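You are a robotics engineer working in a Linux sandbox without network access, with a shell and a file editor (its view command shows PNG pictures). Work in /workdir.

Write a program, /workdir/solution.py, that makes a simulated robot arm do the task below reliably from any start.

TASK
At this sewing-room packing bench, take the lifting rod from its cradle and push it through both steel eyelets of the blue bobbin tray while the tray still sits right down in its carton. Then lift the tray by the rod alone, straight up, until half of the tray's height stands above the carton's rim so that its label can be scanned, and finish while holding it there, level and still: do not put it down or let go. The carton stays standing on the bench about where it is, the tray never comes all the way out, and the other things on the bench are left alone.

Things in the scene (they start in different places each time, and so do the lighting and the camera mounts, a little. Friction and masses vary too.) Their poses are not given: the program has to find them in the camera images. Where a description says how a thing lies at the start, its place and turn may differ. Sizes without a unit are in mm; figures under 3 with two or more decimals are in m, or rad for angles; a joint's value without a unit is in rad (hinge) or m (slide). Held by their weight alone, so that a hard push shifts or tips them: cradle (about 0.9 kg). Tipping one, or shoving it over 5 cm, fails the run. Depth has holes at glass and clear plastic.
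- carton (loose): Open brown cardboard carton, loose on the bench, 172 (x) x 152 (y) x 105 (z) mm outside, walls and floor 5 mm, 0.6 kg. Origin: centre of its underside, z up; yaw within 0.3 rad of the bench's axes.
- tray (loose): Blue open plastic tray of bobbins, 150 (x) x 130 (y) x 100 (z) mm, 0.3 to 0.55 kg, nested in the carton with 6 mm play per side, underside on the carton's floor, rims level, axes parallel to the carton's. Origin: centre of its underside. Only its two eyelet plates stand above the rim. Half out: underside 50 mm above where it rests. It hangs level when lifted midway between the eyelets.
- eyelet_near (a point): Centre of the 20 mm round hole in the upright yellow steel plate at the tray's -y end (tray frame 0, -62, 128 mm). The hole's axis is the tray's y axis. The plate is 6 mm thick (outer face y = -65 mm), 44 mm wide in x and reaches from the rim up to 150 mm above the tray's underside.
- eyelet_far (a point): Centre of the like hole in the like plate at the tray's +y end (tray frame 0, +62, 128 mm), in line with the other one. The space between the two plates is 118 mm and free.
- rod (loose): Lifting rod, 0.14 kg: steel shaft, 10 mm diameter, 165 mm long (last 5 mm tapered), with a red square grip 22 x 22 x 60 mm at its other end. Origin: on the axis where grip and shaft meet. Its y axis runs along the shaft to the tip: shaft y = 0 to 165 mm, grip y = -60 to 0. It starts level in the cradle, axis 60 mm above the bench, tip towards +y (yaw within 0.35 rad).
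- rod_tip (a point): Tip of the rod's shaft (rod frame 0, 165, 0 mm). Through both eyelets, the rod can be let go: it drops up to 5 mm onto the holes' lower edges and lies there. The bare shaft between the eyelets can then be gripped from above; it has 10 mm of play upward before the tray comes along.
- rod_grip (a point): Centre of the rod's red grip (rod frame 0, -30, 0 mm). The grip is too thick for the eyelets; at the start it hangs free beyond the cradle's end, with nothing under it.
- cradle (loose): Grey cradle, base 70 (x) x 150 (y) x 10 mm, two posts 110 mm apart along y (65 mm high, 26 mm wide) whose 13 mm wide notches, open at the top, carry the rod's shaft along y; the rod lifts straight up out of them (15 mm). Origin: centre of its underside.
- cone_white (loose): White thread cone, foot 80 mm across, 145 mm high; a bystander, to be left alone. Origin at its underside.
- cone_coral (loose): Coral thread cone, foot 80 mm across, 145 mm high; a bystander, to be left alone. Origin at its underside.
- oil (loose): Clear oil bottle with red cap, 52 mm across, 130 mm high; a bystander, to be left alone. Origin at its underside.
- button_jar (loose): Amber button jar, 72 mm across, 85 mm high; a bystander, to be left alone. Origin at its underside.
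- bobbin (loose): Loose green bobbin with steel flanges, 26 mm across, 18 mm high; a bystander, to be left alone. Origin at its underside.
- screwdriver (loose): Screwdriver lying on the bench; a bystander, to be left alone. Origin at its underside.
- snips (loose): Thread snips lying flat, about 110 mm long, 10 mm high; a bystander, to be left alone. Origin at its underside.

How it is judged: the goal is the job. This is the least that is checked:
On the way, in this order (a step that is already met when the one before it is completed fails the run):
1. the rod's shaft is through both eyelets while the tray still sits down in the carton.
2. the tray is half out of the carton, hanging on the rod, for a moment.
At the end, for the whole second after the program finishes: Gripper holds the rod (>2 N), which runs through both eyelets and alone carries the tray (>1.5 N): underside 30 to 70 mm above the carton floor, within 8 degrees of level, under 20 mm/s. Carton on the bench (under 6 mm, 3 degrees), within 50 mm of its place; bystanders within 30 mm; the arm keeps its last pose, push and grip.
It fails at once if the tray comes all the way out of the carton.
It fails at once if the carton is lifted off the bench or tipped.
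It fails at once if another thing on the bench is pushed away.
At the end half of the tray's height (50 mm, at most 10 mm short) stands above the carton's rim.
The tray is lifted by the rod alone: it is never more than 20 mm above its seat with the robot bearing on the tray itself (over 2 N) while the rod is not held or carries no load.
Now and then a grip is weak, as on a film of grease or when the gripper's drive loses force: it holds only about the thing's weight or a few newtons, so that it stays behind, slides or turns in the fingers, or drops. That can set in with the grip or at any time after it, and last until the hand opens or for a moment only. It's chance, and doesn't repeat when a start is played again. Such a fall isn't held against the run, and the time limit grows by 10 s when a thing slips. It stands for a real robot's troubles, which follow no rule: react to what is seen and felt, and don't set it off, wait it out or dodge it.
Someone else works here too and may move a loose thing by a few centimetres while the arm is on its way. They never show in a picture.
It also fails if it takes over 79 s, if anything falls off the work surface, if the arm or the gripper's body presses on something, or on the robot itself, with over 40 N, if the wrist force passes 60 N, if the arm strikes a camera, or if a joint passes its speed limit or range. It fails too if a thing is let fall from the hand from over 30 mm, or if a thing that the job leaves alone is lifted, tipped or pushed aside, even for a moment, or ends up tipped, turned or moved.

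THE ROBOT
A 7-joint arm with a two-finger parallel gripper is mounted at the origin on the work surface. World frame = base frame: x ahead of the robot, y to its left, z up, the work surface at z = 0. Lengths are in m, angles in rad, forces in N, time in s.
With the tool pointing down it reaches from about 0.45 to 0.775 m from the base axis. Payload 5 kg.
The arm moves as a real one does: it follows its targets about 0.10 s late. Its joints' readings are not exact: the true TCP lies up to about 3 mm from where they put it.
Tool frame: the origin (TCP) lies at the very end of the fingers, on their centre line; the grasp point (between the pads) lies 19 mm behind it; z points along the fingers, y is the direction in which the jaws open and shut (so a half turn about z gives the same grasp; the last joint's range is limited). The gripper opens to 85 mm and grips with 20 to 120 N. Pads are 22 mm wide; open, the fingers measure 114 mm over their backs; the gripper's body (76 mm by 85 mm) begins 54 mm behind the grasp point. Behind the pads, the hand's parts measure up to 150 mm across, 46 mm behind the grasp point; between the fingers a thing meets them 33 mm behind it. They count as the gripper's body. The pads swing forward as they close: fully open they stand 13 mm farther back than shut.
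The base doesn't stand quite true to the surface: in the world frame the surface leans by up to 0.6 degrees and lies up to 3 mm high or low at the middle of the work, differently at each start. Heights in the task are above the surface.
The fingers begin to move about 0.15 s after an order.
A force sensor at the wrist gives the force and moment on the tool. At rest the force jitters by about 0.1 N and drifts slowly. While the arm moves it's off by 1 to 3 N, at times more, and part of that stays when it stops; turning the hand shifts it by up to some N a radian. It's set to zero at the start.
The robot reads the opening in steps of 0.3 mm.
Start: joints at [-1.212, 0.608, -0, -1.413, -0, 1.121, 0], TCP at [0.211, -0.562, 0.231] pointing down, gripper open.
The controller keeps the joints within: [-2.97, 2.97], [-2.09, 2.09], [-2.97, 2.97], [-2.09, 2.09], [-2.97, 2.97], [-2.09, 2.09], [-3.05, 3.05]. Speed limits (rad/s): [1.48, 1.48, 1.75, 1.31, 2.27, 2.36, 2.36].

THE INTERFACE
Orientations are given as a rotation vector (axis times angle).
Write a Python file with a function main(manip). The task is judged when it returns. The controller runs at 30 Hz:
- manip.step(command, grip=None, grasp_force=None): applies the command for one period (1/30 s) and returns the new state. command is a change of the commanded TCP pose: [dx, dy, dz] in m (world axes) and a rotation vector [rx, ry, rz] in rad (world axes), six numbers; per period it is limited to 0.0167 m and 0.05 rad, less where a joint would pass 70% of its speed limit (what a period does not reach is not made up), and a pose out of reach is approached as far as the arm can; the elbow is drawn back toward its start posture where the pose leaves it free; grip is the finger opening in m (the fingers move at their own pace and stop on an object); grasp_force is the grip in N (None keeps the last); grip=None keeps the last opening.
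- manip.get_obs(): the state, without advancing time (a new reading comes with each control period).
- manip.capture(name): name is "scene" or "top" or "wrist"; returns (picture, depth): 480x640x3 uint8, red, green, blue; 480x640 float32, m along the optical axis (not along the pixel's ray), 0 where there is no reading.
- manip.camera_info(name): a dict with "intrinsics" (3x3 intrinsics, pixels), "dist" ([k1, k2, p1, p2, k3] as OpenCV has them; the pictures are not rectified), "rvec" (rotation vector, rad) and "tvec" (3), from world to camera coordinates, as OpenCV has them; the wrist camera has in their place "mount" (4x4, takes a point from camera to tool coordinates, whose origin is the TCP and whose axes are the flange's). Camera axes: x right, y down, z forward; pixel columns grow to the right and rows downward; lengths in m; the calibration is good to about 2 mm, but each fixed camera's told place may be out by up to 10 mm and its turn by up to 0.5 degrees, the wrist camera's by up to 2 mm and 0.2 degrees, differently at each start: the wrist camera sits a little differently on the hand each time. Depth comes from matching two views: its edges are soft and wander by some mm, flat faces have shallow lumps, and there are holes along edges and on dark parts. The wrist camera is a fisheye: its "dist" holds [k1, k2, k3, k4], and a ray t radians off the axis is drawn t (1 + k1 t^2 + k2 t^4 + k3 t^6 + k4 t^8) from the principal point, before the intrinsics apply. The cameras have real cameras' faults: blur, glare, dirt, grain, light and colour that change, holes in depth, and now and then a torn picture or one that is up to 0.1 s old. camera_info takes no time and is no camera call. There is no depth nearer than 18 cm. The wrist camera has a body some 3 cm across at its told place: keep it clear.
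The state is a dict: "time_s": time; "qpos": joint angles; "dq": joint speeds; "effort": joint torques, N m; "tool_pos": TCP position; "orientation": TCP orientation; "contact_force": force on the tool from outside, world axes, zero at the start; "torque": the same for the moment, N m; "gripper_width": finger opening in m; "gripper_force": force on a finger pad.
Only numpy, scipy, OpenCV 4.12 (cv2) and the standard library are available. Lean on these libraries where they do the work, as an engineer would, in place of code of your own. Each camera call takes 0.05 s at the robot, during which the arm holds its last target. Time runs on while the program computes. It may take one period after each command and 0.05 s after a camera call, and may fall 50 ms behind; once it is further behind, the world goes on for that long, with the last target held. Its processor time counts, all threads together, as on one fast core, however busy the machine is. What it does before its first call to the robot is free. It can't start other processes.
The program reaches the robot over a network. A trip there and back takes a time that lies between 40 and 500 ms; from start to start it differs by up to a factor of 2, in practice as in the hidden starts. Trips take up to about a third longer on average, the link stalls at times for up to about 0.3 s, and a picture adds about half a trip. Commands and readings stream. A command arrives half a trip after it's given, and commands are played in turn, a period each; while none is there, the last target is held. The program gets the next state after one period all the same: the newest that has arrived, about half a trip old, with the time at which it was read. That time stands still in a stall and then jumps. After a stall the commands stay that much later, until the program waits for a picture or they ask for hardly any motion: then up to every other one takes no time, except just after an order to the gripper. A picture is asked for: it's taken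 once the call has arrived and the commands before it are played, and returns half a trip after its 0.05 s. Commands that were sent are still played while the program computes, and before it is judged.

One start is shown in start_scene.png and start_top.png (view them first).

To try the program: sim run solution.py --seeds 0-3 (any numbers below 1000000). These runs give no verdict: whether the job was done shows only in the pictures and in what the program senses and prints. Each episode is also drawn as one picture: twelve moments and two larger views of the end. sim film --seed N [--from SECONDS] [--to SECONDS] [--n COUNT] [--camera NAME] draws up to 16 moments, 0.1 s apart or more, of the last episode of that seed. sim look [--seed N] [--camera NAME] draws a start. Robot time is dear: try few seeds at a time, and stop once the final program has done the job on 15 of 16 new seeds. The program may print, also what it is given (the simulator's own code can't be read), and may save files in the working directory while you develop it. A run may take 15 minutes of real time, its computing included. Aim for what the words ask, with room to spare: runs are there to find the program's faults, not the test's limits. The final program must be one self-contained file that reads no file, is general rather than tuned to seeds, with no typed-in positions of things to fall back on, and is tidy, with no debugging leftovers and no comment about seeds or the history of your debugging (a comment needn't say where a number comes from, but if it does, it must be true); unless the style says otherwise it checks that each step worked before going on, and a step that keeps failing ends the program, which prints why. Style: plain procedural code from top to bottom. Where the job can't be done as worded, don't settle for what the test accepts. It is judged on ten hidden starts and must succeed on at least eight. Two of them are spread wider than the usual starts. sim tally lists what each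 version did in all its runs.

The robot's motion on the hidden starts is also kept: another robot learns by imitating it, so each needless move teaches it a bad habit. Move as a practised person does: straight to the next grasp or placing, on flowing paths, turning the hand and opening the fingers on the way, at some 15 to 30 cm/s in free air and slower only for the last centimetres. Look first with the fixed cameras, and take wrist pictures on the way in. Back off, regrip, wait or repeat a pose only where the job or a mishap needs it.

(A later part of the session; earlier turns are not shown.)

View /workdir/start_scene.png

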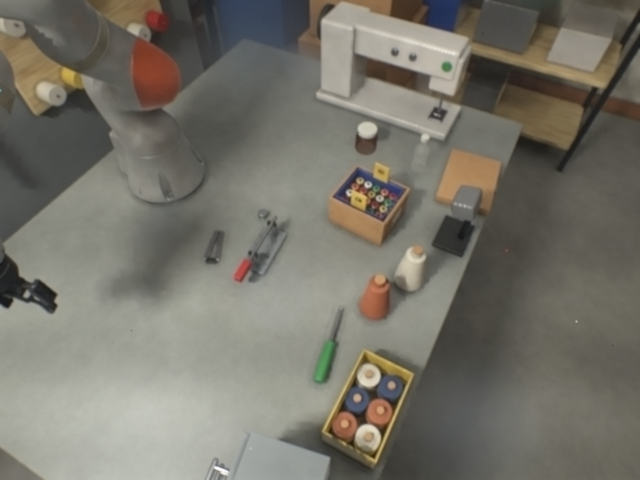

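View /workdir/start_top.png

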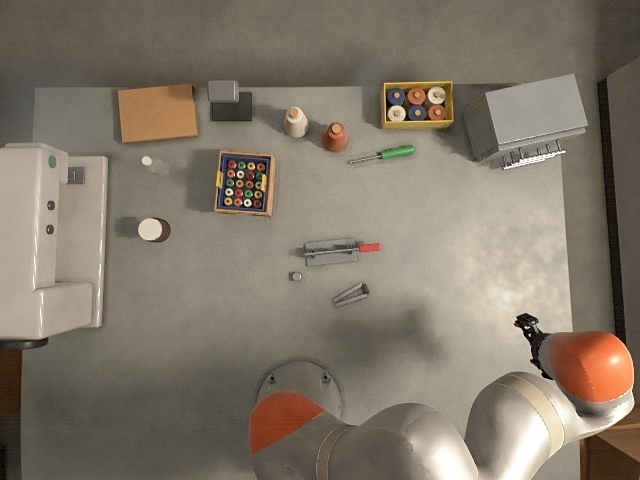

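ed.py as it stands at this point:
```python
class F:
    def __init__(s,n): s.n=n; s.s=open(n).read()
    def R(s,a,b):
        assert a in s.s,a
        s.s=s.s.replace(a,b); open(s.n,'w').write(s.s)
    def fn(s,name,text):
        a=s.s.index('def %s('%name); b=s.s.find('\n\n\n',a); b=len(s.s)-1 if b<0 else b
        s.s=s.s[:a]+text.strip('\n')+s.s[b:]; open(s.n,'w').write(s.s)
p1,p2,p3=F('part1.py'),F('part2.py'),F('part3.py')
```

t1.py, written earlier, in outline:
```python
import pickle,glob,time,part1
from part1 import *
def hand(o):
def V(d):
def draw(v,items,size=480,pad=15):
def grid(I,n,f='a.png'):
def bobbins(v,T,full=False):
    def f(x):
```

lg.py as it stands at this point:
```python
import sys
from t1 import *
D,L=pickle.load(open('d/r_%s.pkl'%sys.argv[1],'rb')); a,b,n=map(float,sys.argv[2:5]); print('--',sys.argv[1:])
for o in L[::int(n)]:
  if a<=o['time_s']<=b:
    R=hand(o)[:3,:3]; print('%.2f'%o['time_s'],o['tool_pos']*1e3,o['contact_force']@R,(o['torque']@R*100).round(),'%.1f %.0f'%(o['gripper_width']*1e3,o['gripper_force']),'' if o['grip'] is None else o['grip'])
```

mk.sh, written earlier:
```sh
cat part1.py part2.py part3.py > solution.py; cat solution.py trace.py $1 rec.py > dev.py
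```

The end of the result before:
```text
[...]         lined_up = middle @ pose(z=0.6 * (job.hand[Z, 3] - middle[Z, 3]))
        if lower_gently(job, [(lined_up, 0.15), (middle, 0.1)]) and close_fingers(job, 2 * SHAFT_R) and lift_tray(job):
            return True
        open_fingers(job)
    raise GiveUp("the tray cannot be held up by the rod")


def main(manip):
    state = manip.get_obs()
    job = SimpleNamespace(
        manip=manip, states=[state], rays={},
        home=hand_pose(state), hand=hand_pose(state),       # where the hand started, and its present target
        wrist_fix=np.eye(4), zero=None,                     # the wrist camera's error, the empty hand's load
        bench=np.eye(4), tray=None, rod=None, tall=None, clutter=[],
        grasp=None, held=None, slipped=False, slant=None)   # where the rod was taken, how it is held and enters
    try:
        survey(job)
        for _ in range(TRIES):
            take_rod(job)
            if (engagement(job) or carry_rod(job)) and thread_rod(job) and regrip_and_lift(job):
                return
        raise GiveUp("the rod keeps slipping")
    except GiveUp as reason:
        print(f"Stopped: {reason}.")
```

```bash
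cd /workdir; python3 - <<'E'
from ed import *
p3.R('''    note_clutter(job, view, job.rod, 0.016)
''','''    note_clutter(job, view, job.rod, 0.016)
    job.surveyed = view.bench, job.rod


def align_survey(job, rod):
    """Take the top camera's error out of the survey, by the bench and the rod as the wrist camera sees them."""
    bench, rod_from_top = job.surveyed
    fix = job.bench @ inv(bench)
    shift = (rod - fix @ rod_from_top)[:2, 3]
    if norm(shift) < 0.03:      # or else the rod has been moved in between
        fix = pose(*shift) @ fix
    job.tray, job.tall, job.surveyed = fix @ job.tray, cKDTree(apply(fix, job.tall.data)), None
''')
p3.R('''        if rod is not None:
            tray = find''','''        if rod is not None:
            if job.surveyed:
                align_survey(job, rod)
            tray = find''')
p3.R("tall=None, clutter=[],","tall=None, clutter=[], surveyed=None,")
a=p3.s.index("    if not hand_is_empty(job) and felt(job, job.zero)[Z] < -2.5"); b=p3.s.index("    return False",a)
p3.R(p3.s[a:b],'''    raised = coords(inv(job.tray) @ job.hand)[Z] + GRASP_DEPTH - HOLE_Z - HOLE_PLAY
    height = min(raised, seen[-1][Z]) if seen else raised - 0.01
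    if height > 0.005 and not hand_is_empty(job):
        move(job, [(job.hand @ pose(z=0.002 - height), 0.07)],
             alarm=lambda: hand_is_empty(job) or felt(job, job.zero)[Z] > 5)
''')
E
sh mk.sh; awk 'length>120' solution.py; sim run solution.py --seeds 100-107; sim tally | tail -2
```

```text
    if depth and move(job, [(pose(z=-depth) @ job.hand, speed)], alarm=lambda: felt(job, zero)[MOMENT_X] > 0.06, blend=3):
seed 100: ran (17.87 s, 0.39 s of it while the program computed)
  peaks (forces smoothed over 0.04 s; joint_speed as a share of its limit): {'wrist_N': 5.58, 'joint_speed': 0.38}
  printed:
    Holding the tray 51 mm up, 0.7 degrees off level.
seed 101: ran (20.8 s, 0.35 s of it while the program computed)
  peaks (forces smoothed over 0.04 s; joint_speed as a share of its limit): {'wrist_N': 5.01, 'joint_speed': 0.54}
  printed:
    Holding the tray 53 mm up, 0.6 degrees off level.
seed 102: ran (19.25 s, 0.38 s of it while the program computed)
  peaks (forces smoothed over 0.04 s; joint_speed as a share of its limit): {'wrist_N': 5.55, 'joint_speed': 0.38}
  printed:
    The grip on the rod has gone weak; gripping afresh.
    Holding the tray 54 mm up, 0.9 degrees off level.
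seed 103: ran (38.02 s, 1.13 s of it while the program computed)
  peaks (forces smoothed over 0.04 s; joint_speed as a share of its limit): {'wrist_N': 6.96, 'joint_speed': 0.55}
  printed:
    Taking a closer look at the eyelets.
    The rod has shifted in the fingers.
    The rod is not through yet; aiming again.
    The tray does not hang as it should; gripping the shaft afresh.
    Holding the tray 52 mm up, 0.3 degrees off level.
seed 104: ran (26.18 s, 0.94 s of it while the program computed)
  peaks (forces smoothed over 0.04 s; joint_speed as a share of its limit): {'wrist_N': 5.54, 'joint_speed': 0.55}
  printed:
    The tray does not hang as it should; gripping the shaft afresh.
    The tray does not hang as it should; gripping the shaft afresh.
    The tray does not hang as it should; gripping the shaft afresh.
    Holding the tray 53 mm up, 0.3 degrees off level.
seed 105: ran (18.9 s, 0.41 s of it while the program computed)
  peaks (forces smoothed over 0.04 s; joint_speed as a share of its limit): {'wrist_N': 5.45, 'joint_speed': 0.43}
  printed:
    Holding the tray 52 mm up, 1.0 degrees off level.
seed 106: ran (18.89 s, 0.35 s of it while the program computed)
  peaks (forces smoothed over 0.04 s; joint_speed as a share of its limit): {'wrist_N': 5.03, 'joint_speed': 0.54}
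  printed:
    Holding the tray 53 mm up, 0.6 degrees off level.
seed 107: ran (25.02 s, 0.44 s of it while the program computed)
  peaks (forces smoothed over 0.04 s; joint_speed as a share of its limit): {'wrist_N': 6.25, 'joint_speed': 0.41}
  printed:
    The tray does not hang as it should; gripping the shaft afresh.
    Holding the tray 51 mm up, 0.6 degrees off level.
seed 100 drawn, picture: /workdir/pics/film_51_100.png
seed 101 drawn, picture: /workdir/pics/film_51_101.png
seed 102 drawn, picture: /workdir/pics/film_51_102.png
seed 103 drawn, picture: /workdir/pics/film_51_103.png
seed 104 drawn, picture: /workdir/pics/film_51_104.png
seed 105 drawn, picture: /workdir/pics/film_51_105.png
seed 106 drawn, picture: /workdir/pics/film_51_106.png
seed 107 drawn, picture: /workdir/pics/film_51_107.png
8 run
version 18, dev.py: 1 runs, on seeds 35; peak wrist force 5 N, highest fall 0 mm, largest shift of a thing to be left alone 0 mm
version 19, solution.py as it stands: 8 runs, on seeds 100-107; peak wrist force 7 N, highest fall 5 mm, largest shift of a thing to be left alone 5 mm
```

```bash
cd /workdir; sim film --seed 104 --from 14.5 --to 23.5 --n 16 --camera wrist; cp $(ls -t pics/part_*|head -1) b.png; sim run dev.py --seeds 103,104,107 | grep -v drawn
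```

View /workdir/b.png

```text
picture: /workdir/pics/part_3_104.png
seed 103: ran (26.48 s, 0.54 s of it while the program computed)
  peaks (forces smoothed over 0.04 s; joint_speed as a share of its limit): {'wrist_N': 6.78, 'joint_speed': 0.55}
  printed:
    rec 45858
    0.2 tray [670.6   3.5   4.2 233.    6.5  -8.9] 0.98
    3.7 rod [ 486.4 -178.7   58.3  217.7   -3.1   -1.7] 0.59
    The grip on the rod has gone weak; gripping afresh.
    6.6 e_slant [-100. -100.] 0.54
    10.0 held_rod ([22.6, 13.9, -14.9], 3) 0.62
    10.3 tray [670.6   3.5   4.1 233.1   6.5  -8.7] 0.99
    10.3 tip_offset None 0.99
    10.6 tray [670.5   3.5   4.7 232.6   6.3  -9.6] 0.99
    10.6 tip_offset None 0.99
    Taking a closer look at the eyelets.
    12.8 tray ('rel', [0.9, -0.2, 0.9, -5.9]) 0.6
    19.1 tray ('rel', [0.1, 0.4, -0.0, -0.3]) 0.65
    21.0 tray ('rel', [-0.2, -0.1, 0.5, -2.0]) 0.59
    24.4 lifted_tray [-1.1 52.   9.4  8.1] 0.57
    24.7 lifted_tray [-0.7 52.   9.   5.4] 0.55
    25.1 lifted_tray [-0.6 52.1  9.1  4.6] 0.56
    Holding the tray 52 mm up, 0.6 degrees off level.
seed 104: ran (28.43 s, 0.95 s of it while the program computed)
  peaks (forces smoothed over 0.04 s; joint_speed as a share of its limit): {'wrist_N': 5.65, 'joint_speed': 0.55}
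  printed:
    rec 73068
    0.2 tray [ 553.2  104.7   -0.9 -162.8    3.4   10.4] 0.97
    3.2 rod [ 616.3 -215.7   59.9   76.6    2.9    6.3] 0.87
    5.0 e_slant [0. 0.] 0.62
    6.9 held_rod ([16.5, 10.5, -78.0], 18) 0.68
    7.4 held_rod ([16.5, 10.5, -77.7], 18) 0.68
    The rod has shifted in the fingers.
    7.8 tray [ 553.   104.9   -1.3 -163.5    3.3   11.5] 0.98
    7.8 tip_offset None 0.98
    8.1 tray [ 553.1  104.8   -0.9 -162.9    3.4   10.2] 0.98
    8.1 tip_offset None 0.98
    Taking a closer look at the eyelets.
    9.9 tray ('rel', [4.6, 1.4, 0.7, -3.7]) 0.63
    16.6 tray [ 553.1  104.8   -0.9 -163.5    3.4   10.2] 0.98
    16.6 tip_offset None 0.98
    17.1 tray [ 553.1  104.8   -0.9 -163.1    3.4   10.5] 0.98
    17.1 tip_offset None 0.98
    21.4 tray ('rel', [-0.1, -0.2, -0.1, -4.4]) 0.64
    23.2 tray ('rel', [0.2, -0.1, 0.5, -1.0]) 0.62
    26.6 lifted_tray [ 0.3 52.5  5.8 -7.6] 0.53
    26.8 lifted_tray [ 0.2 52.4  4.8 -5.8] 0.53
    27.0 lifted_tray [ 0.4 52.4  6.1 -8.1] 0.53
    Holding the tray 52 mm up, 0.6 degrees off level.
seed 107: ran (19.77 s, 0.43 s of it while the program computed)
  peaks (forces smoothed over 0.04 s; joint_speed as a share of its limit): {'wrist_N': 5.53, 'joint_speed': 0.41}
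  printed:
    rec 85139
    0.2 tray [511.9 207.    1.6 161.2 -11.    2.3] 0.98
    3.4 rod [ 570.2 -278.4   62.  -138.9   -5.1    8.3] 0.57
    5.3 e_slant [0. 0.] 0.54
    7.6 held_rod ([23.6, 13.9, 14.7], 2) 0.53
    7.9 tray [511.9 207.    1.3 161.4 -11.1   2.6] 0.98
    7.9 tip_offset [  0.8 -14.1   0.1] 0.98
    12.4 tray ('rel', [0.6, -1.9, 0.5, 2.5]) 0.61
    14.3 tray ('rel', [0.0, 0.3, 0.5, -2.4]) 0.61
    17.7 lifted_tray [-1.3 50.8  8.3 10. ] 0.48
    18.0 lifted_tray [-0.6 50.9  8.5  4.6] 0.49
    18.3 lifted_tray [-0.6 50.9  8.4  3.9] 0.49
    Holding the tray 51 mm up, 0.5 degrees off level.
3 run
```

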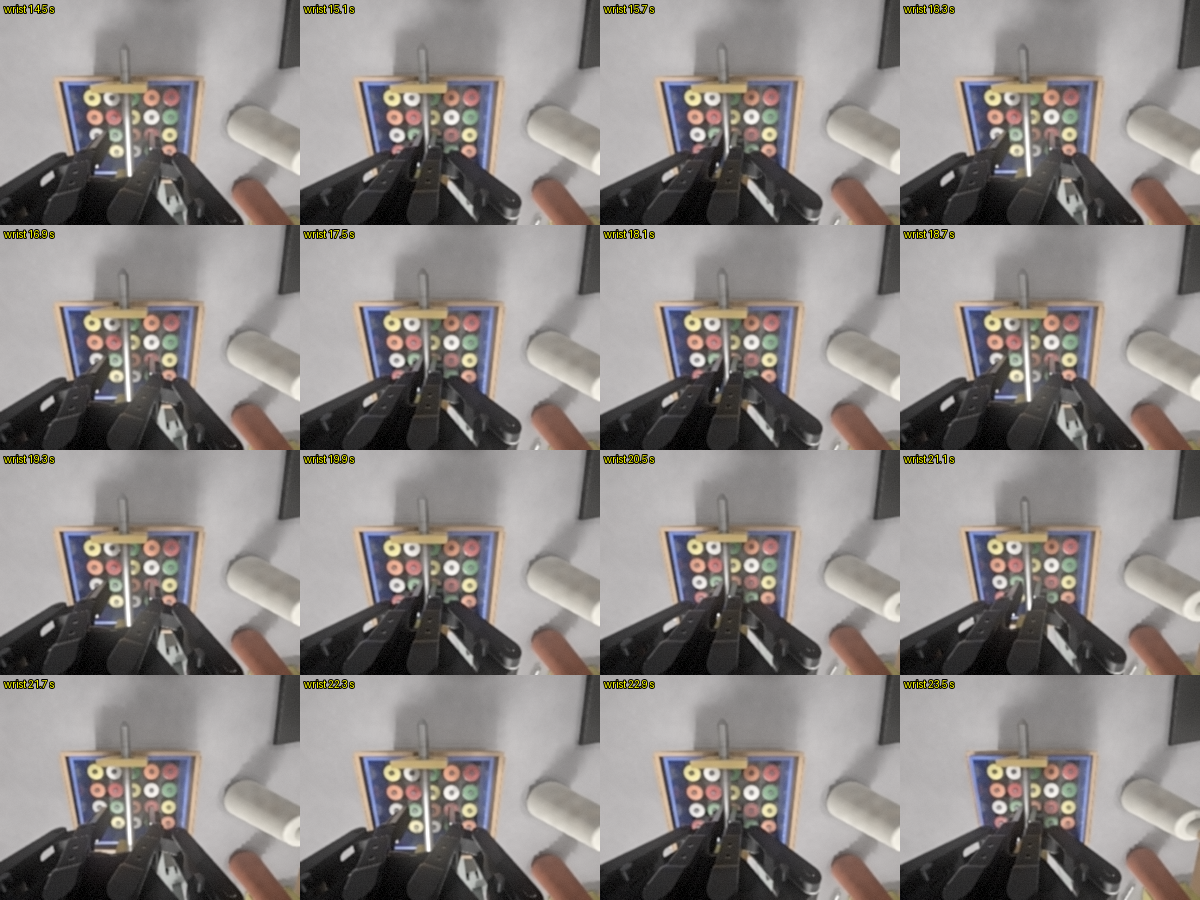

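```bash
cd /workdir; python3 -c "
from t1 import *
I=[]
for k,h in (45858,pose(y=.022,z=.014)),(73068,pose(y=.0165,z=.0105,pitch=-.078)):
  D,L=pickle.load(open('d/r_%d.pkl'%k,'rb')); v=V([d for d in D if d['n']=='top'][1]); rod=v.hand@h
  gy,gx=np.mgrid[0:480,-240:240]*.00025
  px=np.float32(project(v,apply(rod,np.dstack([gx,.2-gy,0*gx]))))
  im=cv2.remap(v.im[...,::-1].copy(),px,None,2); p=sample(v.channels['bright'],px)[180:380].mean(0); print(np.ptp(p)); p=(p-p.min())/np.ptp(p)
  cv2.polylines(im,[np.int32(np.c_[np.arange(480),470-200*p])],False,(0,0,255)); I+=[im,draw(v,[(grip_outline,rod@pose(y=.165))],pad=50)]
grid(I,4)"
```

View /workdir/a.png

```text
0.098786
0.208942
```

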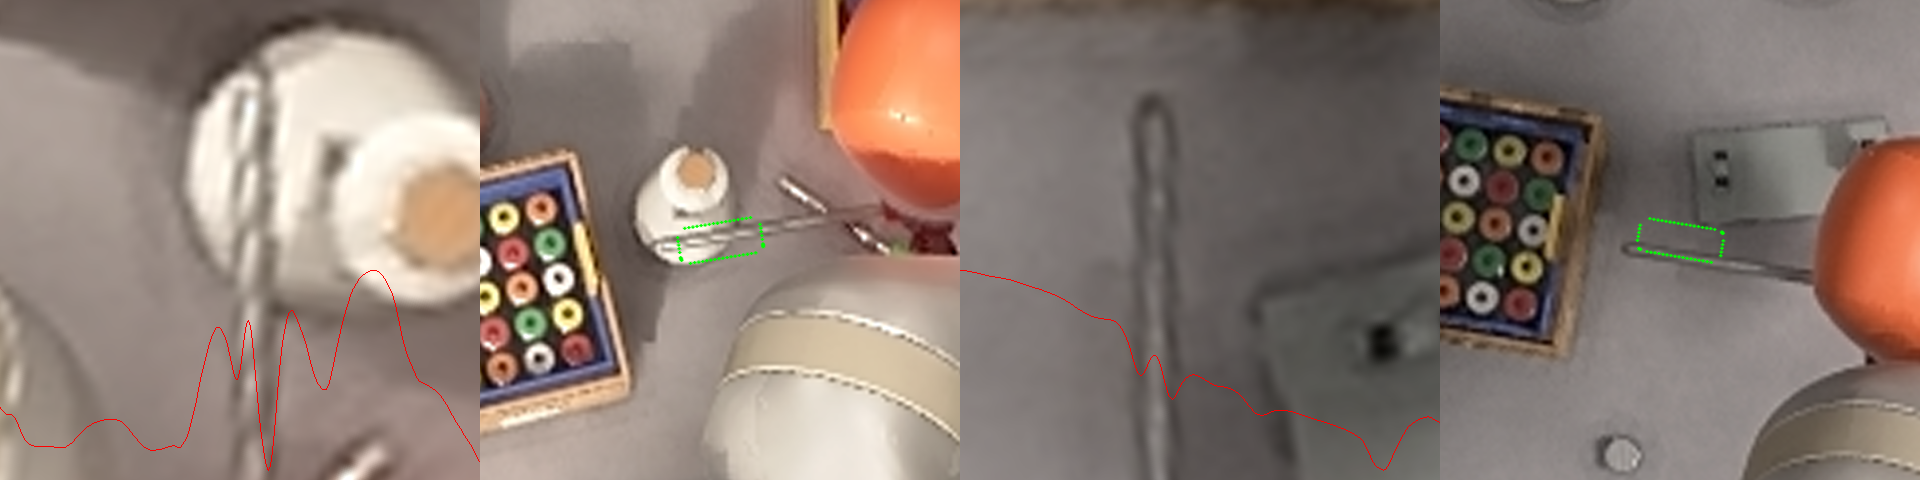

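```bash
cd /workdir; sim tally | tail -2; cat > t6.py <<'E'
from t1 import *
for f in sorted(glob.glob('d/r_*')):
  D,L=pickle.load(open(f,'rb')); T=[i for i,d in enumerate(D) if d['n']=='top' and d['o']['gripper_width']<.03]
  if not T: continue
  v=V(D[T[0]]); o=find_tip_offset(v,v.bench@inv(V(D[T[0]-1]).bench)@v.hand@pose(y=.022,z=.014)); print(f[4:9],o if o is None else o[:2]*1e3,end='; ')
print()
E
python3 t6.py; python3 - <<'E'
from ed import *
p1.R("    cell, flank = 0.0005, 10","    cell, flank = 0.0005, 9")
p1.R("    left, centre, right, x =","    plan -= gaussian_filter1d(plan, 0.008 / cell, axis=1, mode=\"nearest\")\n    left, centre, right, x =")
p1.R("import convolve1d, map","import convolve1d, gaussian_filter1d, map")
p1.R("TRIES = 4","TRIES = 5")
p3.R("in range(TRIES + 1)","in range(TRIES)")
p3.R("(0.04, 0.10), (1, 0)","(0.065, 0.11), (1, 0)")
p3.R("(STAND_OFF, 0.04)]","(STAND_OFF, 0.065, 0.08)]");p3.R("rod_in_eyelet(job, advance, slant) for advance in (STAND","rod_in_eyelet(job, advance, slant_at(slant, advance)) for advance in (STAND")
p3.R("def slant_at(job, advance)","def slant_at(slant, advance)");p3.R("return job.slant * np.interp","return slant * np.interp");p3.R("slant_at(job, ","slant_at(job.slant, ")
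p3.R("return min(clearance(job, hands), reach_left)","return min(clearance(job, hands), reach_left) - 0.02 * norm(slant)      # a slant narrows the hole")
p3.R("if max(gaps) < 0:","if max(gaps) < -0.012:      # the top camera's depth makes things look this much stouter")
p3.R("    stations = (-0.024, 0.1), (-0.012, 0.06), (0.016, 0.03), (0.04, 0.1), (0.07, 0.1), (0.1, 0.1), (0.113, 0.07)","    stations = (-0.024, 0.1), (-0.012, 0.06), (0.016, 0.03), (0.065, 0.1), (0.08, 0.1), (0.095, 0.1), (0.11, 0.08)")
p3.R("      # the top camera's depth makes things look this much stouter","      # more overlap than blurred depth explains")
p3.R('''    if depth and move(job, [(pose(z=-depth) @ job.hand, speed)], alarm=''','''    down = [(pose(z=-depth) @ job.hand, speed)]
    if depth and move(job, down, alarm=''')
p3.R('''    legs = [] if slant is None else [(at(start, s), 0.08) for s in np.linspace(slant, slant_at(job.slant, start), 5)[1:]]
''','''    swing = [] if slant is None else np.linspace(slant, slant_at(job.slant, start), 5)[1:]
    legs = [(at(start, s), 0.08) for s in swing]
''')
E
python3 t6.py; sh mk.sh; awk 'length>120' solution.py;  sim run dev.py --seeds 103,9 | grep -v drawn; sim tally | tail -2; python3 lg.py 44924 8.5 13 6
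```

```text
version 19, solution.py as it stands: 8 runs, on seeds 100-107; peak wrist force 7 N, highest fall 5 mm, largest shift of a thing to be left alone 5 mm
version 20, dev.py: 3 runs, on seeds 103-104,107; peak wrist force 7 N, highest fall 2 mm, largest shift of a thing to be left alone 17 mm
33976 [-3.9  6.2]; 36748 [-3.4 20.8]; 37330 [-9.3 24.5]; 43888 [ 0.1 -1.1]; 44924 [9.6 8.2]; 45376 [-15.6  -3.8]; 45858 None; 46844 [-8.7 20.3]; 47712 [-4.2  3.7]; 47879 [-3.6  8.9]; 53422 [-4.6 -1.7]; 54180 [-8.1 -2.6]; 55022 [-9.   0.5]; 58619 [11.6 16.9]; 60061 [-14.9   6.6]; 61637 [-3.3  1.3]; 62433 [ 1.8 -2.9]; 64756 [6.1 6.8]; 69104 [ 8.5 -3. ]; 73068 None; 76808 [ 1.6 -5.3]; 78339 [11.1  9.6]; 83167 [ -3.5 -11. ]; 85139 [ -1.1 -12.3]; 86778 [12.   0.4]; 88070 [ -3.3 -11.6]; 95096 [ 1.4 -5.9]; 
33976 [-3.9  6.2]; 36748 [-3.4 20.8]; 37330 [-9.3 24.5]; 43888 [ 0.1 -1.1]; 44924 [9.1 8. ]; 45376 [-15.   -2.8]; 45858 None; 46844 [-8.7 20.3]; 47712 [-4.2  3.7]; 47879 [-3.6  8.9]; 53422 [-5.1 -1.7]; 54180 [-8.1 -2.6]; 55022 [-8.6  1.4]; 58619 [11.6 16.9]; 60061 [-14.6   5.6]; 61637 [-3.3  1.3]; 62433 [ 1.8 -2.9]; 64756 [6.5 6.5]; 69104 [ 8.5 -3. ]; 73068 [-11.8   1.9]; 76808 [ 1.6 -5.3]; 78339 [11.4 10.6]; 83167 [ -3.5 -11. ]; 85139 [ -1.1 -12.3]; 86778 [11.9  1.4]; 88070 [ -3.3 -11.6]; 95096 [ 1.4 -4.9]; 
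seed 103: ran (23.74 s, 0.66 s of it while the program computed)
  peaks (forces smoothed over 0.04 s; joint_speed as a share of its limit): {'wrist_N': 6.75, 'joint_speed': 0.55}
  printed:
    rec 45858
    0.2 tray [670.6   3.5   4.2 233.    6.5  -8.9] 0.98
    3.7 rod [ 486.4 -178.7   58.2  218.6   -2.9   -1.6] 0.58
    5.6 e_slant [-200. -300.] 0.49
    8.5 held_rod ([22.3, 14.2, -5.5], 1) 0.61
    8.8 tray [670.6   3.5   4.3 232.8   6.3  -9.2] 0.99
    8.8 tip_offset [ 1.3 21.1 -6.3] 0.99
    13.4 tray ('rel', [1.7, -1.6, 0.2, -5.0]) 0.65
    15.4 tray ('rel', [-0.1, 0.0, 0.5, -2.9]) 0.61
    17.7 lifted_tray [ 0.2  0.3  7.9 -1.1] 0.53
    The tray does not hang as it should; gripping the shaft afresh.
    18.8 tray ('rel', [0.1, 0.0, 0.0, 1.7]) 0.52
    21.7 lifted_tray [-0.5 52.   9.   1.8] 0.57
    22.0 lifted_tray [-0.5 52.   9.1  2.7] 0.56
    22.3 lifted_tray [-0.4 52.   8.6  0.6] 0.56
    Holding the tray 52 mm up, 0.5 degrees off level.
seed 9: ran (19.04 s, 0.39 s of it while the program computed)
  peaks (forces smoothed over 0.04 s; joint_speed as a share of its limit): {'wrist_N': 6.4, 'joint_speed': 0.55}
  printed:
    rec 44924
    0.2 tray [666.1 155.6   3.9 401.1  -1.6   6.5] 0.97
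    2.9 rod [ 388.3 -237.8   64.2 -391.8   -6.2    7.1] 0.67
    4.6 e_slant [-100. -300.] 0.62
    7.5 held_rod ([22.1, 13.6, -3.9], 1) 0.73
    7.7 tray [666.1 155.4   4.7 403.   -2.5   5.9] 0.97
    7.7 tip_offset [10.8  7.4 -1.2] 0.97
    12.1 tray ('rel', [1.1, 1.6, -0.1, 1.1]) 0.57
    13.9 tray ('rel', [-0.1, 0.1, 0.5, -0.8]) 0.61
    17.3 lifted_tray [-1.1 50.6  9.4  6.9] 0.57
    17.4 lifted_tray [-1.1 50.6  9.6  6.8] 0.57
    17.6 lifted_tray [-0.6 50.6  9.7  4. ] 0.56
    Holding the tray 51 mm up, 0.6 degrees off level.
2 run
version 21, dev.py: 2 runs, on seeds 9,103; peak wrist force 7 N, highest fall 2 mm, largest shift of a thing to be left alone 0 mm
The program as it stands hasn't run.
-- ['44924', '8.5', '13', '6']
8.64 [738.6 -92.4 179.7] [-3.3  3.1 -1.1] [32. -4. -7.] 20.4 80 
8.84 [736.8 -86.6 177.8] [-3.2  2.6 -1.2] [29. -2. -9.] 20.4 80 
9.04 [735.1 -81.3 176. ] [-3.4  2.5 -1.5] [29. -3. -8.] 20.4 80 
9.25 [733.3 -75.6 174.2] [-3.4  2.5 -1.2] [30. -4. -8.] 20.4 80 
9.45 [731.4 -69.8 172.2] [-3.5  2.2 -1.5] [26. -2. -7.] 20.4 80 
9.64 [727.7 -58.1 168.4] [-3.5  2.5 -0.9] [26. -4. -8.] 20.4 80 
9.83 [722.4 -40.9 162.8] [-3.3  2.3 -1. ] [31. -3. -8.] 20.4 80 
10.05 [717.3 -22.1 154.2] [-3.7  3.7 -0.4] [31. -3. -8.] 20.4 80 
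10.25 [715.7  -7.9 140.8] [-2.9  2.7 -1.5] [14. -4. -9.] 20.4 80 
10.45 [713.5   6.6 128.9] [-3.3  2.6 -1.8] [ 1. -4. -9.] 20.4 80 
10.65 [710.7  19.1 121.6] [-3.   1.8 -2.6] [-9. -4. -5.] 20.4 80 
10.84 [708.1  26.7 120.1] [-3.   2.1 -1.4] [-11.  -4.  -8.] 20.4 80 
11.04 [705.3  33.4 120.1] [-3.1  2.4 -1.8] [-11.  -4.  -8.] 20.4 80 
11.24 [702.6  39.7 120.1] [-3.   2.  -1.7] [-11.  -4.  -8.] 20.4 80 
11.44 [699.8  46.2 120.1] [-3.1  2.2 -1.3] [-12.  -3.  -8.] 20.4 80 
11.64 [697.1  52.6 120.1] [-3.5  2.4 -1.9] [-12.  -4.  -7.] 20.4 80 
11.84 [695.2  57.3 120.1] [-3.3  2.6 -1.6] [-10.  -4.  -7.] 20.4 80 
12.31 [694.9  57.8 120. ] [-3.2  2.1 -1.6] [-11.  -3.  -9.] 20.4 80 
12.53 [694.9  57.8 120.1] [-3.3  2.1 -0.2] [-2. -4. -8.] 31.2 0 
12.72 [694.9  57.8 120.4] [-3.3  2.1 -0.8] [-2. -4. -6.] 46.0 0 
12.92 [694.8  57.7 133. ] [-3.3  2.3 -1.3] [-2. -3. -9.] 46.0 0
```

```bash
cd /workdir; cat > t7.py <<'E'
from t1 import *
for k in 73068,85139,45858,44924:
  D,L=pickle.load(open('d/r_%d.pkl'%k,'rb'))
  v=V(D[0]); T=find_tray(v,spot_carton(v)); w=V([d for d in D if d['n']=='wrist' and .04<d['o']['gripper_width']<.05][0]); U=find_tray(w,T)
  P=apply(inv(T),v.points[v.valid])+[0,0,.005]; m=(P[:,2]>.12)&(P[:,2]<.17)&(P[:,1]<-.1)&(P[:,1]>-.35)&(abs(P[:,0])<.09)
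  print(k,m.sum(),P[m].mean(0)*1e3 if m.any() else '')
  if not m.any(): continue
  c=P[m].mean(0); r=norm(P[:,:2]-c[:2],axis=1); print(' profile',[round(np.median(P[(r>a)&(r<a+.006),2])*1e3) for a in np.arange(0,.045,.006)])
  a=np.arange(24)*np.pi/12; cone=np.vstack([np.c_[c[0]+R*np.cos(a),c[1]+R*np.sin(a),0*a+z-.005] for z,R in [(.145,.006),(.145,.013),(.135,.013),(.125,.018),(.125,.024),(.11,.026)]]); tr=cKDTree(cone)
  B=np.array([(0,y,.014,.005 if y>.022 else .013) for y in np.arange(-.03,.18,.005)]+[(s*.014,y,z,.005 if z<.02 else .012) for s in(-1,1) for y in(-.008,.008) for z in (.004,.015,.03)])
  g=[((tr.query(apply(inv(U)@hand(o),B[:,:3]))[0]-B[:,3]).min(),o['time_s']) for o in L if .015<o['gripper_width']<.03]; print(' gap',min(g))
  print(' straight',min((tr.query(apply(pose(0,-.062+s-.187,.114),B[:,:3]))[0]-B[:,3]).min() for s in np.arange(-.045,.15,.005)))
E
python3 t7.py; sim film --seed 103 --from 8 --to 15 --n 12; cp $(ls -t pics/part_*|head -1) b.png; ls -t pics/film*103*
```

View /workdir/b.png

```text
73068 0 
85139 0 
45858 41 [  38.7 -147.8  133.1]
 profile [142, 140, 126, 113, 77, 46, 17, 4]
 gap (np.float64(-0.0010253800317901584), 11.8917)
 straight -0.0027446683640424546
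44924 38 [ -27.2 -275.1  133.5]
 profile [144, 140, 130, 114, 79, 38, 18, 2]
 gap (np.float64(0.032077264799681406), 6.9583)
 straight -0.007932045992642531
picture: /workdir/pics/part_4_103.png
pics/film_56_103.png
pics/film_54_103.png
pics/film_51_103.png
```

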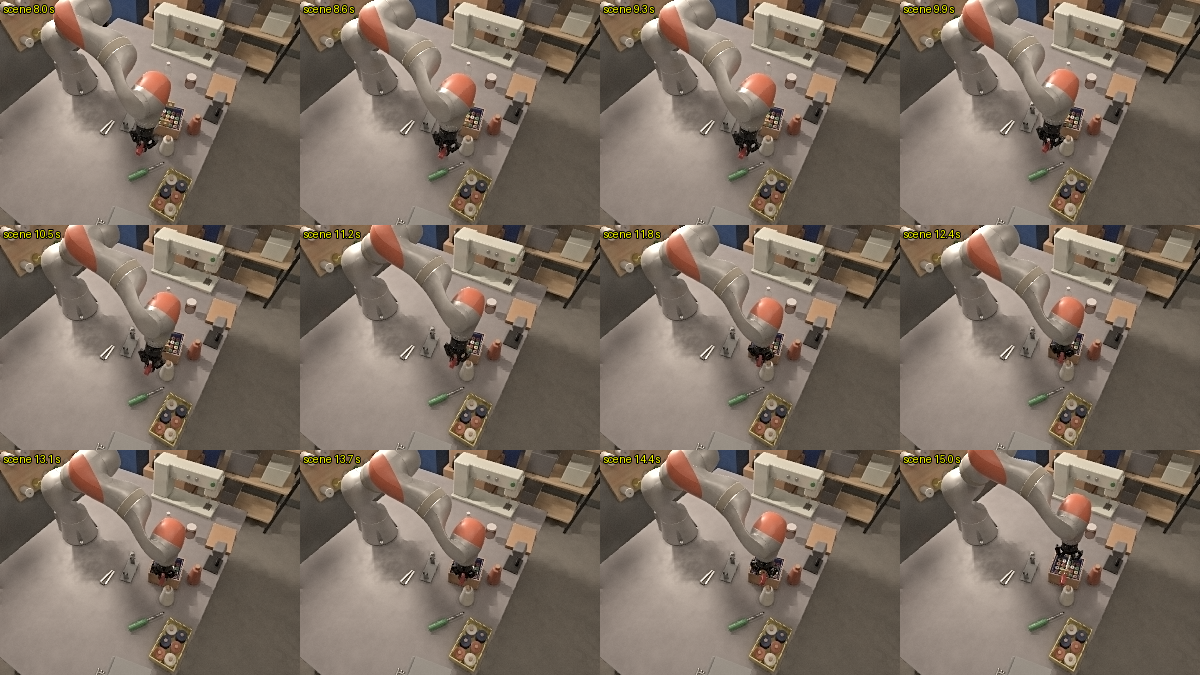

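```bash
cd /workdir; python3 - <<'E'
from ed import *
p3.R('''def grasp_pose(view, rod):
    """Square on the grip, as deep as what lies under the fingers allows."""
    pitch = coords(rod)[PITCH]
    centre = rod @''','''def grasp_pose(job, view):
    """Square on the grip, as deep as the things under the fingers allow, here and before the near eyelet."""
    cramped = job.tall.query(apply(job.tray, (0, -HOLE_Y - 0.07, HOLE_Z - GRASP_DEPTH)))[0] < 0.04
    pitch = coords(job.rod)[PITCH]
    centre = job.rod @''')
p3.R("np.clip(floor + 0.003, -GRASP_DEPTH, 0.003)","np.clip(floor + 0.003, -0.007 if cramped else -GRASP_DEPTH, 0.003)")
p3.R("grasp_pose(view, job.rod)","grasp_pose(job, view)")
E
sh mk.sh; awk 'length>120' solution.py; sim run solution.py --seeds 103 | grep -v drawn; sim tally | tail -1;  sim run solution.py --seeds 200-207; sim tally | tail -1
```

```text
seed 103: ran (20.8 s, 0.38 s of it while the program computed)
  peaks (forces smoothed over 0.04 s; joint_speed as a share of its limit): {'wrist_N': 6.83, 'joint_speed': 0.55}
  printed:
    Holding the tray 52 mm up, 0.6 degrees off level.
1 run
version 22, solution.py as it stands: 1 runs, on seeds 103; peak wrist force 7 N, highest fall 2 mm, largest shift of a thing to be left alone 0 mm
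seed 200: ran (18.27 s, 0.39 s of it while the program computed)
  peaks (forces smoothed over 0.04 s; joint_speed as a share of its limit): {'wrist_N': 5.03, 'joint_speed': 0.42}
  printed:
    Holding the tray 52 mm up, 0.7 degrees off level.
seed 201: ran (19.77 s, 0.42 s of it while the program computed)
  peaks (forces smoothed over 0.04 s; joint_speed as a share of its limit): {'wrist_N': 5.75, 'joint_speed': 0.38}
  printed:
    Holding the tray 52 mm up, 0.5 degrees off level.
seed 202: ran (19.56 s, 0.39 s of it while the program computed)
  peaks (forces smoothed over 0.04 s; joint_speed as a share of its limit): {'wrist_N': 4.89, 'joint_speed': 0.41}
  printed:
    Holding the tray 52 mm up, 0.6 degrees off level.
seed 203: ran (20.03 s, 0.38 s of it while the program computed)
  peaks (forces smoothed over 0.04 s; joint_speed as a share of its limit): {'wrist_N': 6.72, 'joint_speed': 0.55}
  printed:
    Holding the tray 52 mm up, 0.2 degrees off level.
seed 204: ran (18.66 s, 0.39 s of it while the program computed)
  peaks (forces smoothed over 0.04 s; joint_speed as a share of its limit): {'wrist_N': 6.69, 'joint_speed': 0.36}
  printed:
    Holding the tray 52 mm up, 0.7 degrees off level.
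seed 205: ran (18.44 s, 0.37 s of it while the program computed)
  peaks (forces smoothed over 0.04 s; joint_speed as a share of its limit): {'wrist_N': 4.88, 'joint_speed': 0.55}
  printed:
    Holding the tray 50 mm up, 0.9 degrees off level.
seed 206: ran (19.02 s, 0.39 s of it while the program computed)
  peaks (forces smoothed over 0.04 s; joint_speed as a share of its limit): {'wrist_N': 5.85, 'joint_speed': 0.53}
  printed:
    Holding the tray 51 mm up, 0.5 degrees off level.
seed 207: ran (19.89 s, 0.38 s of it while the program computed)
  peaks (forces smoothed over 0.04 s; joint_speed as a share of its limit): {'wrist_N': 5.43, 'joint_speed': 0.41}
  printed:
    The grip on the rod has gone weak; gripping afresh.
    Holding the tray 52 mm up, 0.4 degrees off level.
seed 200 drawn, picture: /workdir/pics/film_65_200.png
seed 201 drawn, picture: /workdir/pics/film_65_201.png
seed 202 drawn, picture: /workdir/pics/film_65_202.png
seed 203 drawn, picture: /workdir/pics/film_65_203.png
seed 204 drawn, picture: /workdir/pics/film_65_204.png
seed 205 drawn, picture: /workdir/pics/film_65_205.png
seed 206 drawn, picture: /workdir/pics/film_65_206.png
seed 207 drawn, picture: /workdir/pics/film_65_207.png
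8 run
version 22, solution.py as it stands: 9 runs, on seeds 103,200-207; peak wrist force 7 N, highest fall 2 mm, largest shift of a thing to be left alone 0 mm
```

```bash
cd /workdir; sim run solution.py --seeds 208-215 | grep -v drawn; sim tally | tail -1; python3 -c "
import cv2,glob,numpy as np
I=[]
for s in range(200,216):
    a=cv2.imread(glob.glob('pics/film_*_%d.png'%s)[0])[675:]; a=cv2.resize(a,(660,252),interpolation=3); cv2.putText(a,str(s),(280,240),0,.7,(0,255,255),2); I.append(a)
I+=[I[0]*0]*2
cv2.imwrite('a.png',np.vstack([np.hstack(I[i:i+3]) for i in range(0,18,3)]))"; sed -n 1,55p solution.py; grep -n -i -E "seed|open\(|DBG|pickle" solution.py; wc -l solution.py
```

View /workdir/a.png

```text
seed 208: ran (20.08 s, 0.4 s of it while the program computed)
  peaks (forces smoothed over 0.04 s; joint_speed as a share of its limit): {'wrist_N': 5.15, 'joint_speed': 0.45}
  printed:
    Holding the tray 52 mm up, 0.5 degrees off level.
seed 209: ran (23.08 s, 0.4 s of it while the program computed)
  peaks (forces smoothed over 0.04 s; joint_speed as a share of its limit): {'wrist_N': 6.52, 'joint_speed': 0.56}
  printed:
    Setting the rod down to grip it afresh.
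    Holding the tray 52 mm up, 0.6 degrees off level.
seed 210: ran (27.97 s, 0.49 s of it while the program computed)
  peaks (forces smoothed over 0.04 s; joint_speed as a share of its limit): {'wrist_N': 4.97, 'joint_speed': 0.44}
  printed:
    Setting the rod down to grip it afresh.
    Setting the rod down to grip it afresh.
    Holding the tray 53 mm up, 0.4 degrees off level.
seed 211: ran (18.9 s, 0.39 s of it while the program computed)
  peaks (forces smoothed over 0.04 s; joint_speed as a share of its limit): {'wrist_N': 6.5, 'joint_speed': 0.45}
  printed:
    Holding the tray 51 mm up, 0.5 degrees off level.
seed 212: ran (20.85 s, 0.33 s of it while the program computed)
  peaks (forces smoothed over 0.04 s; joint_speed as a share of its limit): {'wrist_N': 5.45, 'joint_speed': 0.44}
  printed:
    The grip on the rod has gone weak; gripping afresh.
    Holding the tray 52 mm up, 0.7 degrees off level.
seed 213: ran (19.69 s, 0.36 s of it while the program computed)
  peaks (forces smoothed over 0.04 s; joint_speed as a share of its limit): {'wrist_N': 5.7, 'joint_speed': 0.41}
  printed:
    Holding the tray 52 mm up, 0.4 degrees off level.
seed 214: ran (23.58 s, 0.51 s of it while the program computed)
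  peaks (forces smoothed over 0.04 s; joint_speed as a share of its limit): {'wrist_N': 5.93, 'joint_speed': 0.4}
  printed:
    Taking a closer look at the eyelets.
    Holding the tray 53 mm up, 0.5 degrees off level.
seed 215: ran (20.0 s, 0.42 s of it while the program computed)
  peaks (forces smoothed over 0.04 s; joint_speed as a share of its limit): {'wrist_N': 5.86, 'joint_speed': 0.55}
  printed:
    Holding the tray 52 mm up, 0.8 degrees off level.
8 run
version 22, solution.py as it stands: 17 runs, on seeds 103,200-215; peak wrist force 7 N, highest fall 2 mm, largest shift of a thing to be left alone 0 mm
"""Thread the lifting rod through the tray's eyelets and hold the tray half out of its carton.

Poses are 4x4 matrices. The hand's frame has its origin at the TCP, x along the jaws' travel,
y towards the wrist camera and z up the fingers, so it is parallel to the frame of a held rod.
"""
from types import SimpleNamespace

import cv2
import numpy as np
from scipy.ndimage import convolve1d, gaussian_filter1d, map_coordinates
from scipy.spatial import cKDTree
from scipy.spatial.transform import Rotation

cv2.setNumThreads(1)

# The things, each in its own frame (m).
SEAT = 0.005                    # the tray's underside above the bench
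TRAY_X, TRAY_Y, RIM = 0.075, 0.065, 0.100
PLATE_X, PLATE_THICK, PLATE_TOP = 0.022, 0.006, 0.150
HOLE_Y, HOLE_Z, HOLE_PLAY = 0.062, 0.128, 0.005
BOBBINS = [(0.027 * i, 0.028 * j, 0.080) for i in range(-2, 3) for j in (-1.5, -0.5, 0.5, 1.5)]
BOBBIN_R = 0.0105
SHAFT, SHAFT_R = 0.165, 0.005
GRIP, GRIP_R = 0.060, 0.011
CRADLE_Z = 0.060

# The arm (m, and N m for the moment that the hand's weight adds per radian of pitch).
SHOULDER_Z, UPPER_ARM, FOREARM, WRIST_TO_TCP = 0.36, 0.42, 0.40, 0.30
HAND_MOMENT = 1.28

# How the job is done. An "advance" is how far the rod's tip is past the near eyelet's centre.
RATE = 30
FAST, TURN_RATE, ELBOW_RATE = 0.26, 1.35, 0.72
GRIP_FORCE = 80
OPENING = 0.046
GRASP_Y, GRASP_DEPTH = -0.022, 0.015        # the TCP along the rod, and below its axis
STAND_OFF, THROUGH = -0.045, 0.150          # the advance for taking aim, and for letting go
PAD_DIP = 0.0008                            # the closing pads take the rod this far down with them
SLIP = 0.010                                # the least shift of the held rod's tip that a picture shows for sure
LIFT = 0.053
TRIES = 5

X, Y, Z, YAW, PITCH, ROLL = range(6)
MOMENT_X = 3
TOOL_TO_HAND = np.array([[0, 1, 0, 0], [1, 0, 0, 0], [0, 0, -1, 0], [0, 0, 0, 1.0]])
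inv, norm = np.linalg.inv, np.linalg.norm


class GiveUp(Exception):
    """A step keeps failing; the message says which."""


# ---------------------------------------------------------------- geometry

def pose(x=0.0, y=0.0, z=0.0, yaw=0.0, pitch=0.0, roll=0.0):
1032 solution.py
```

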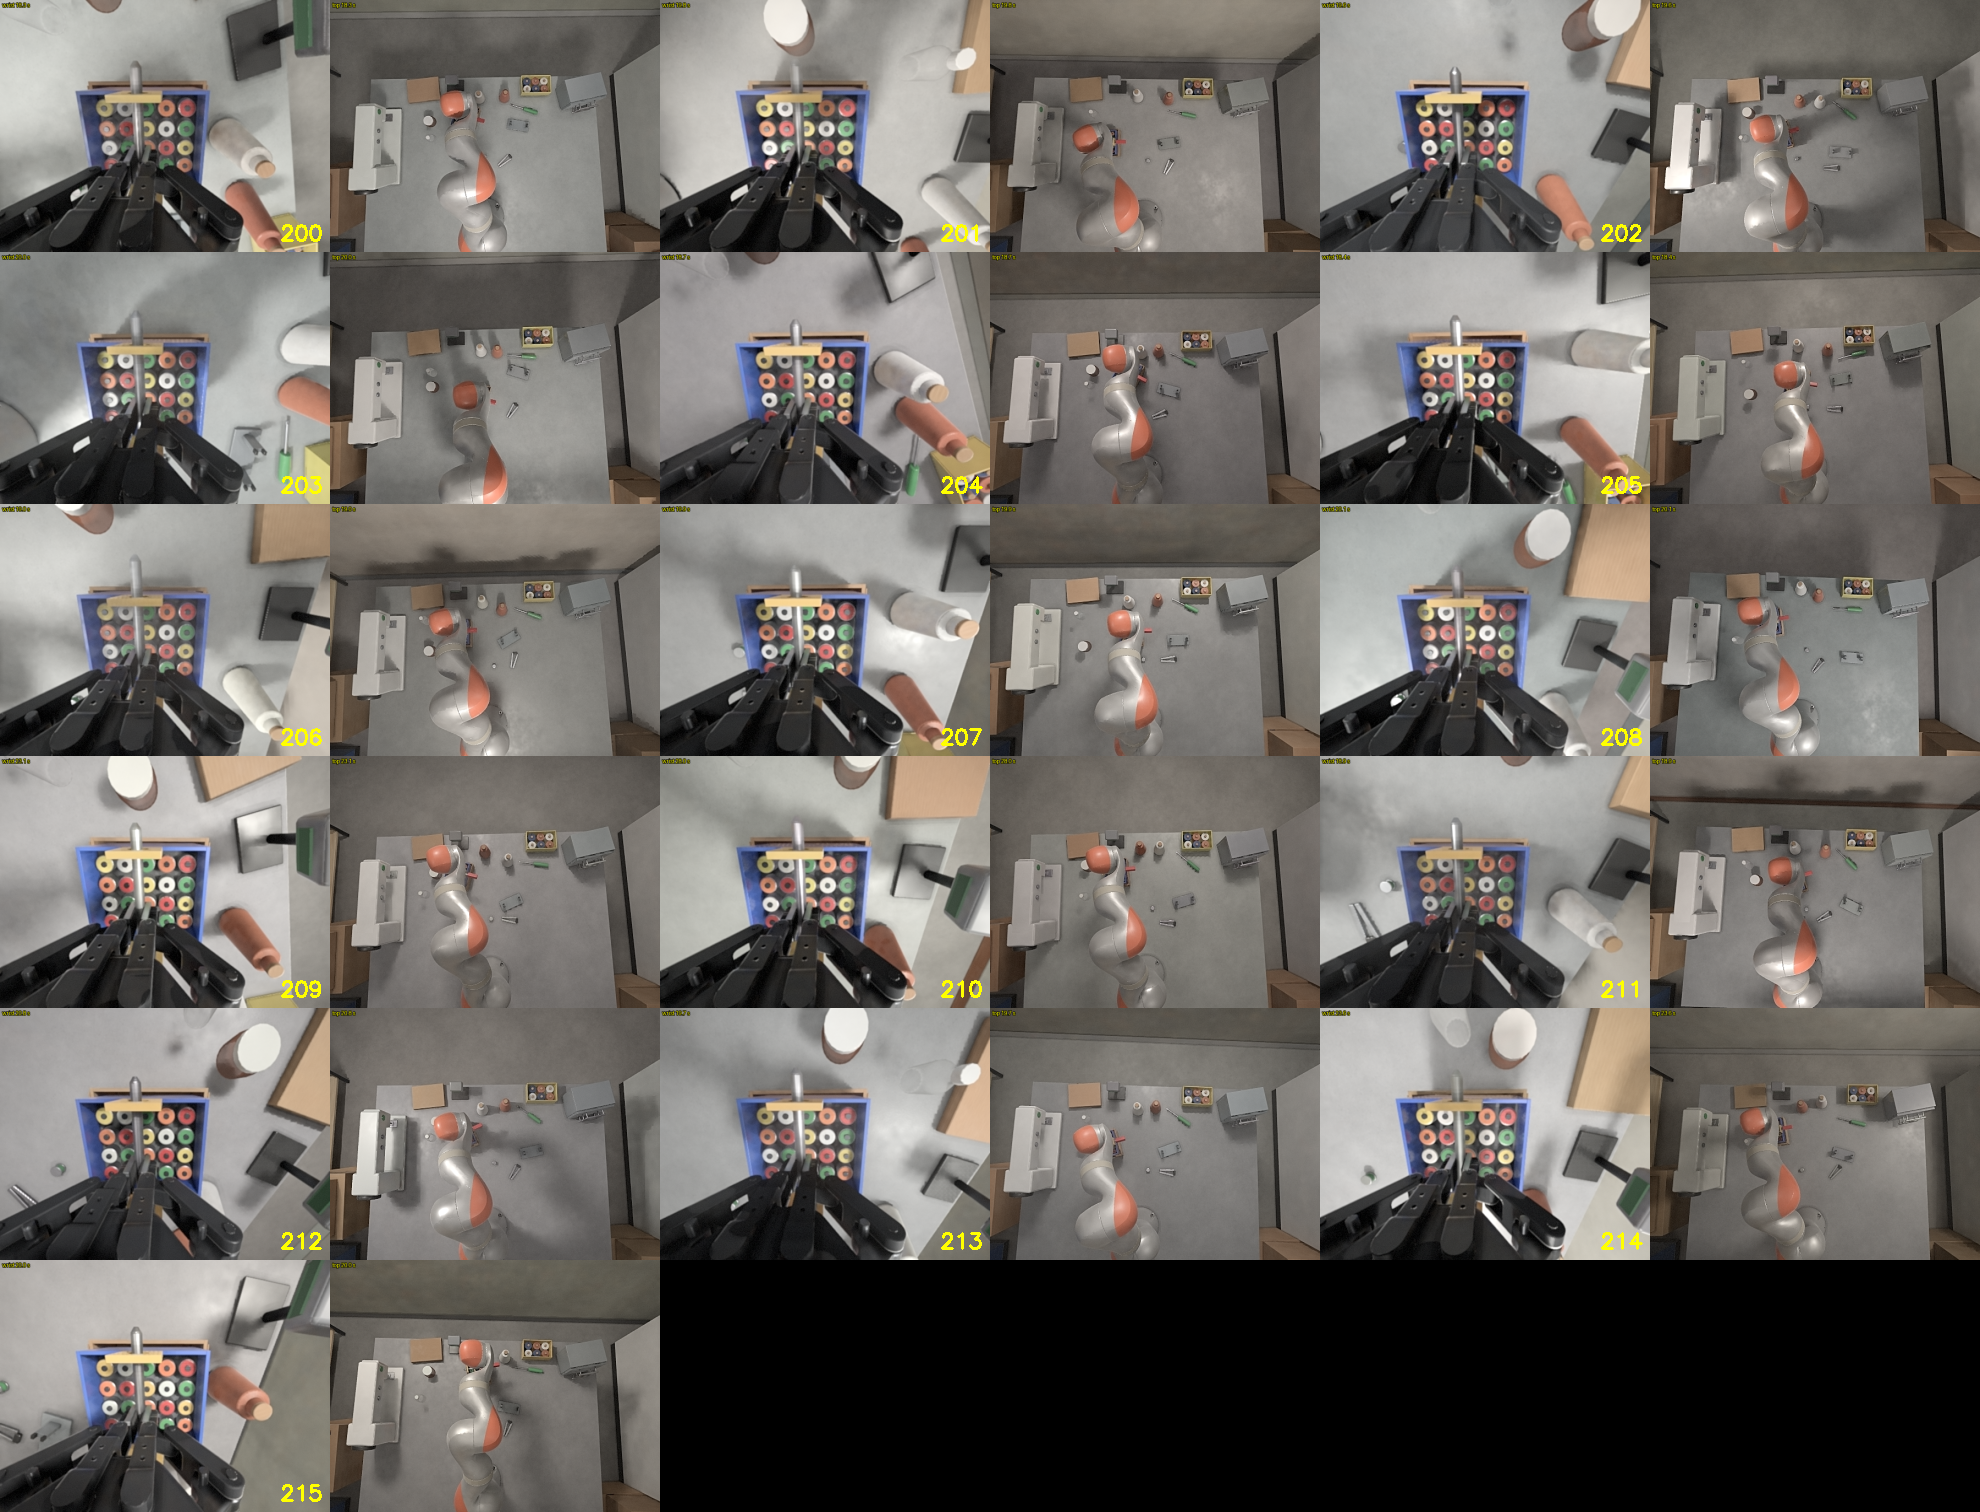

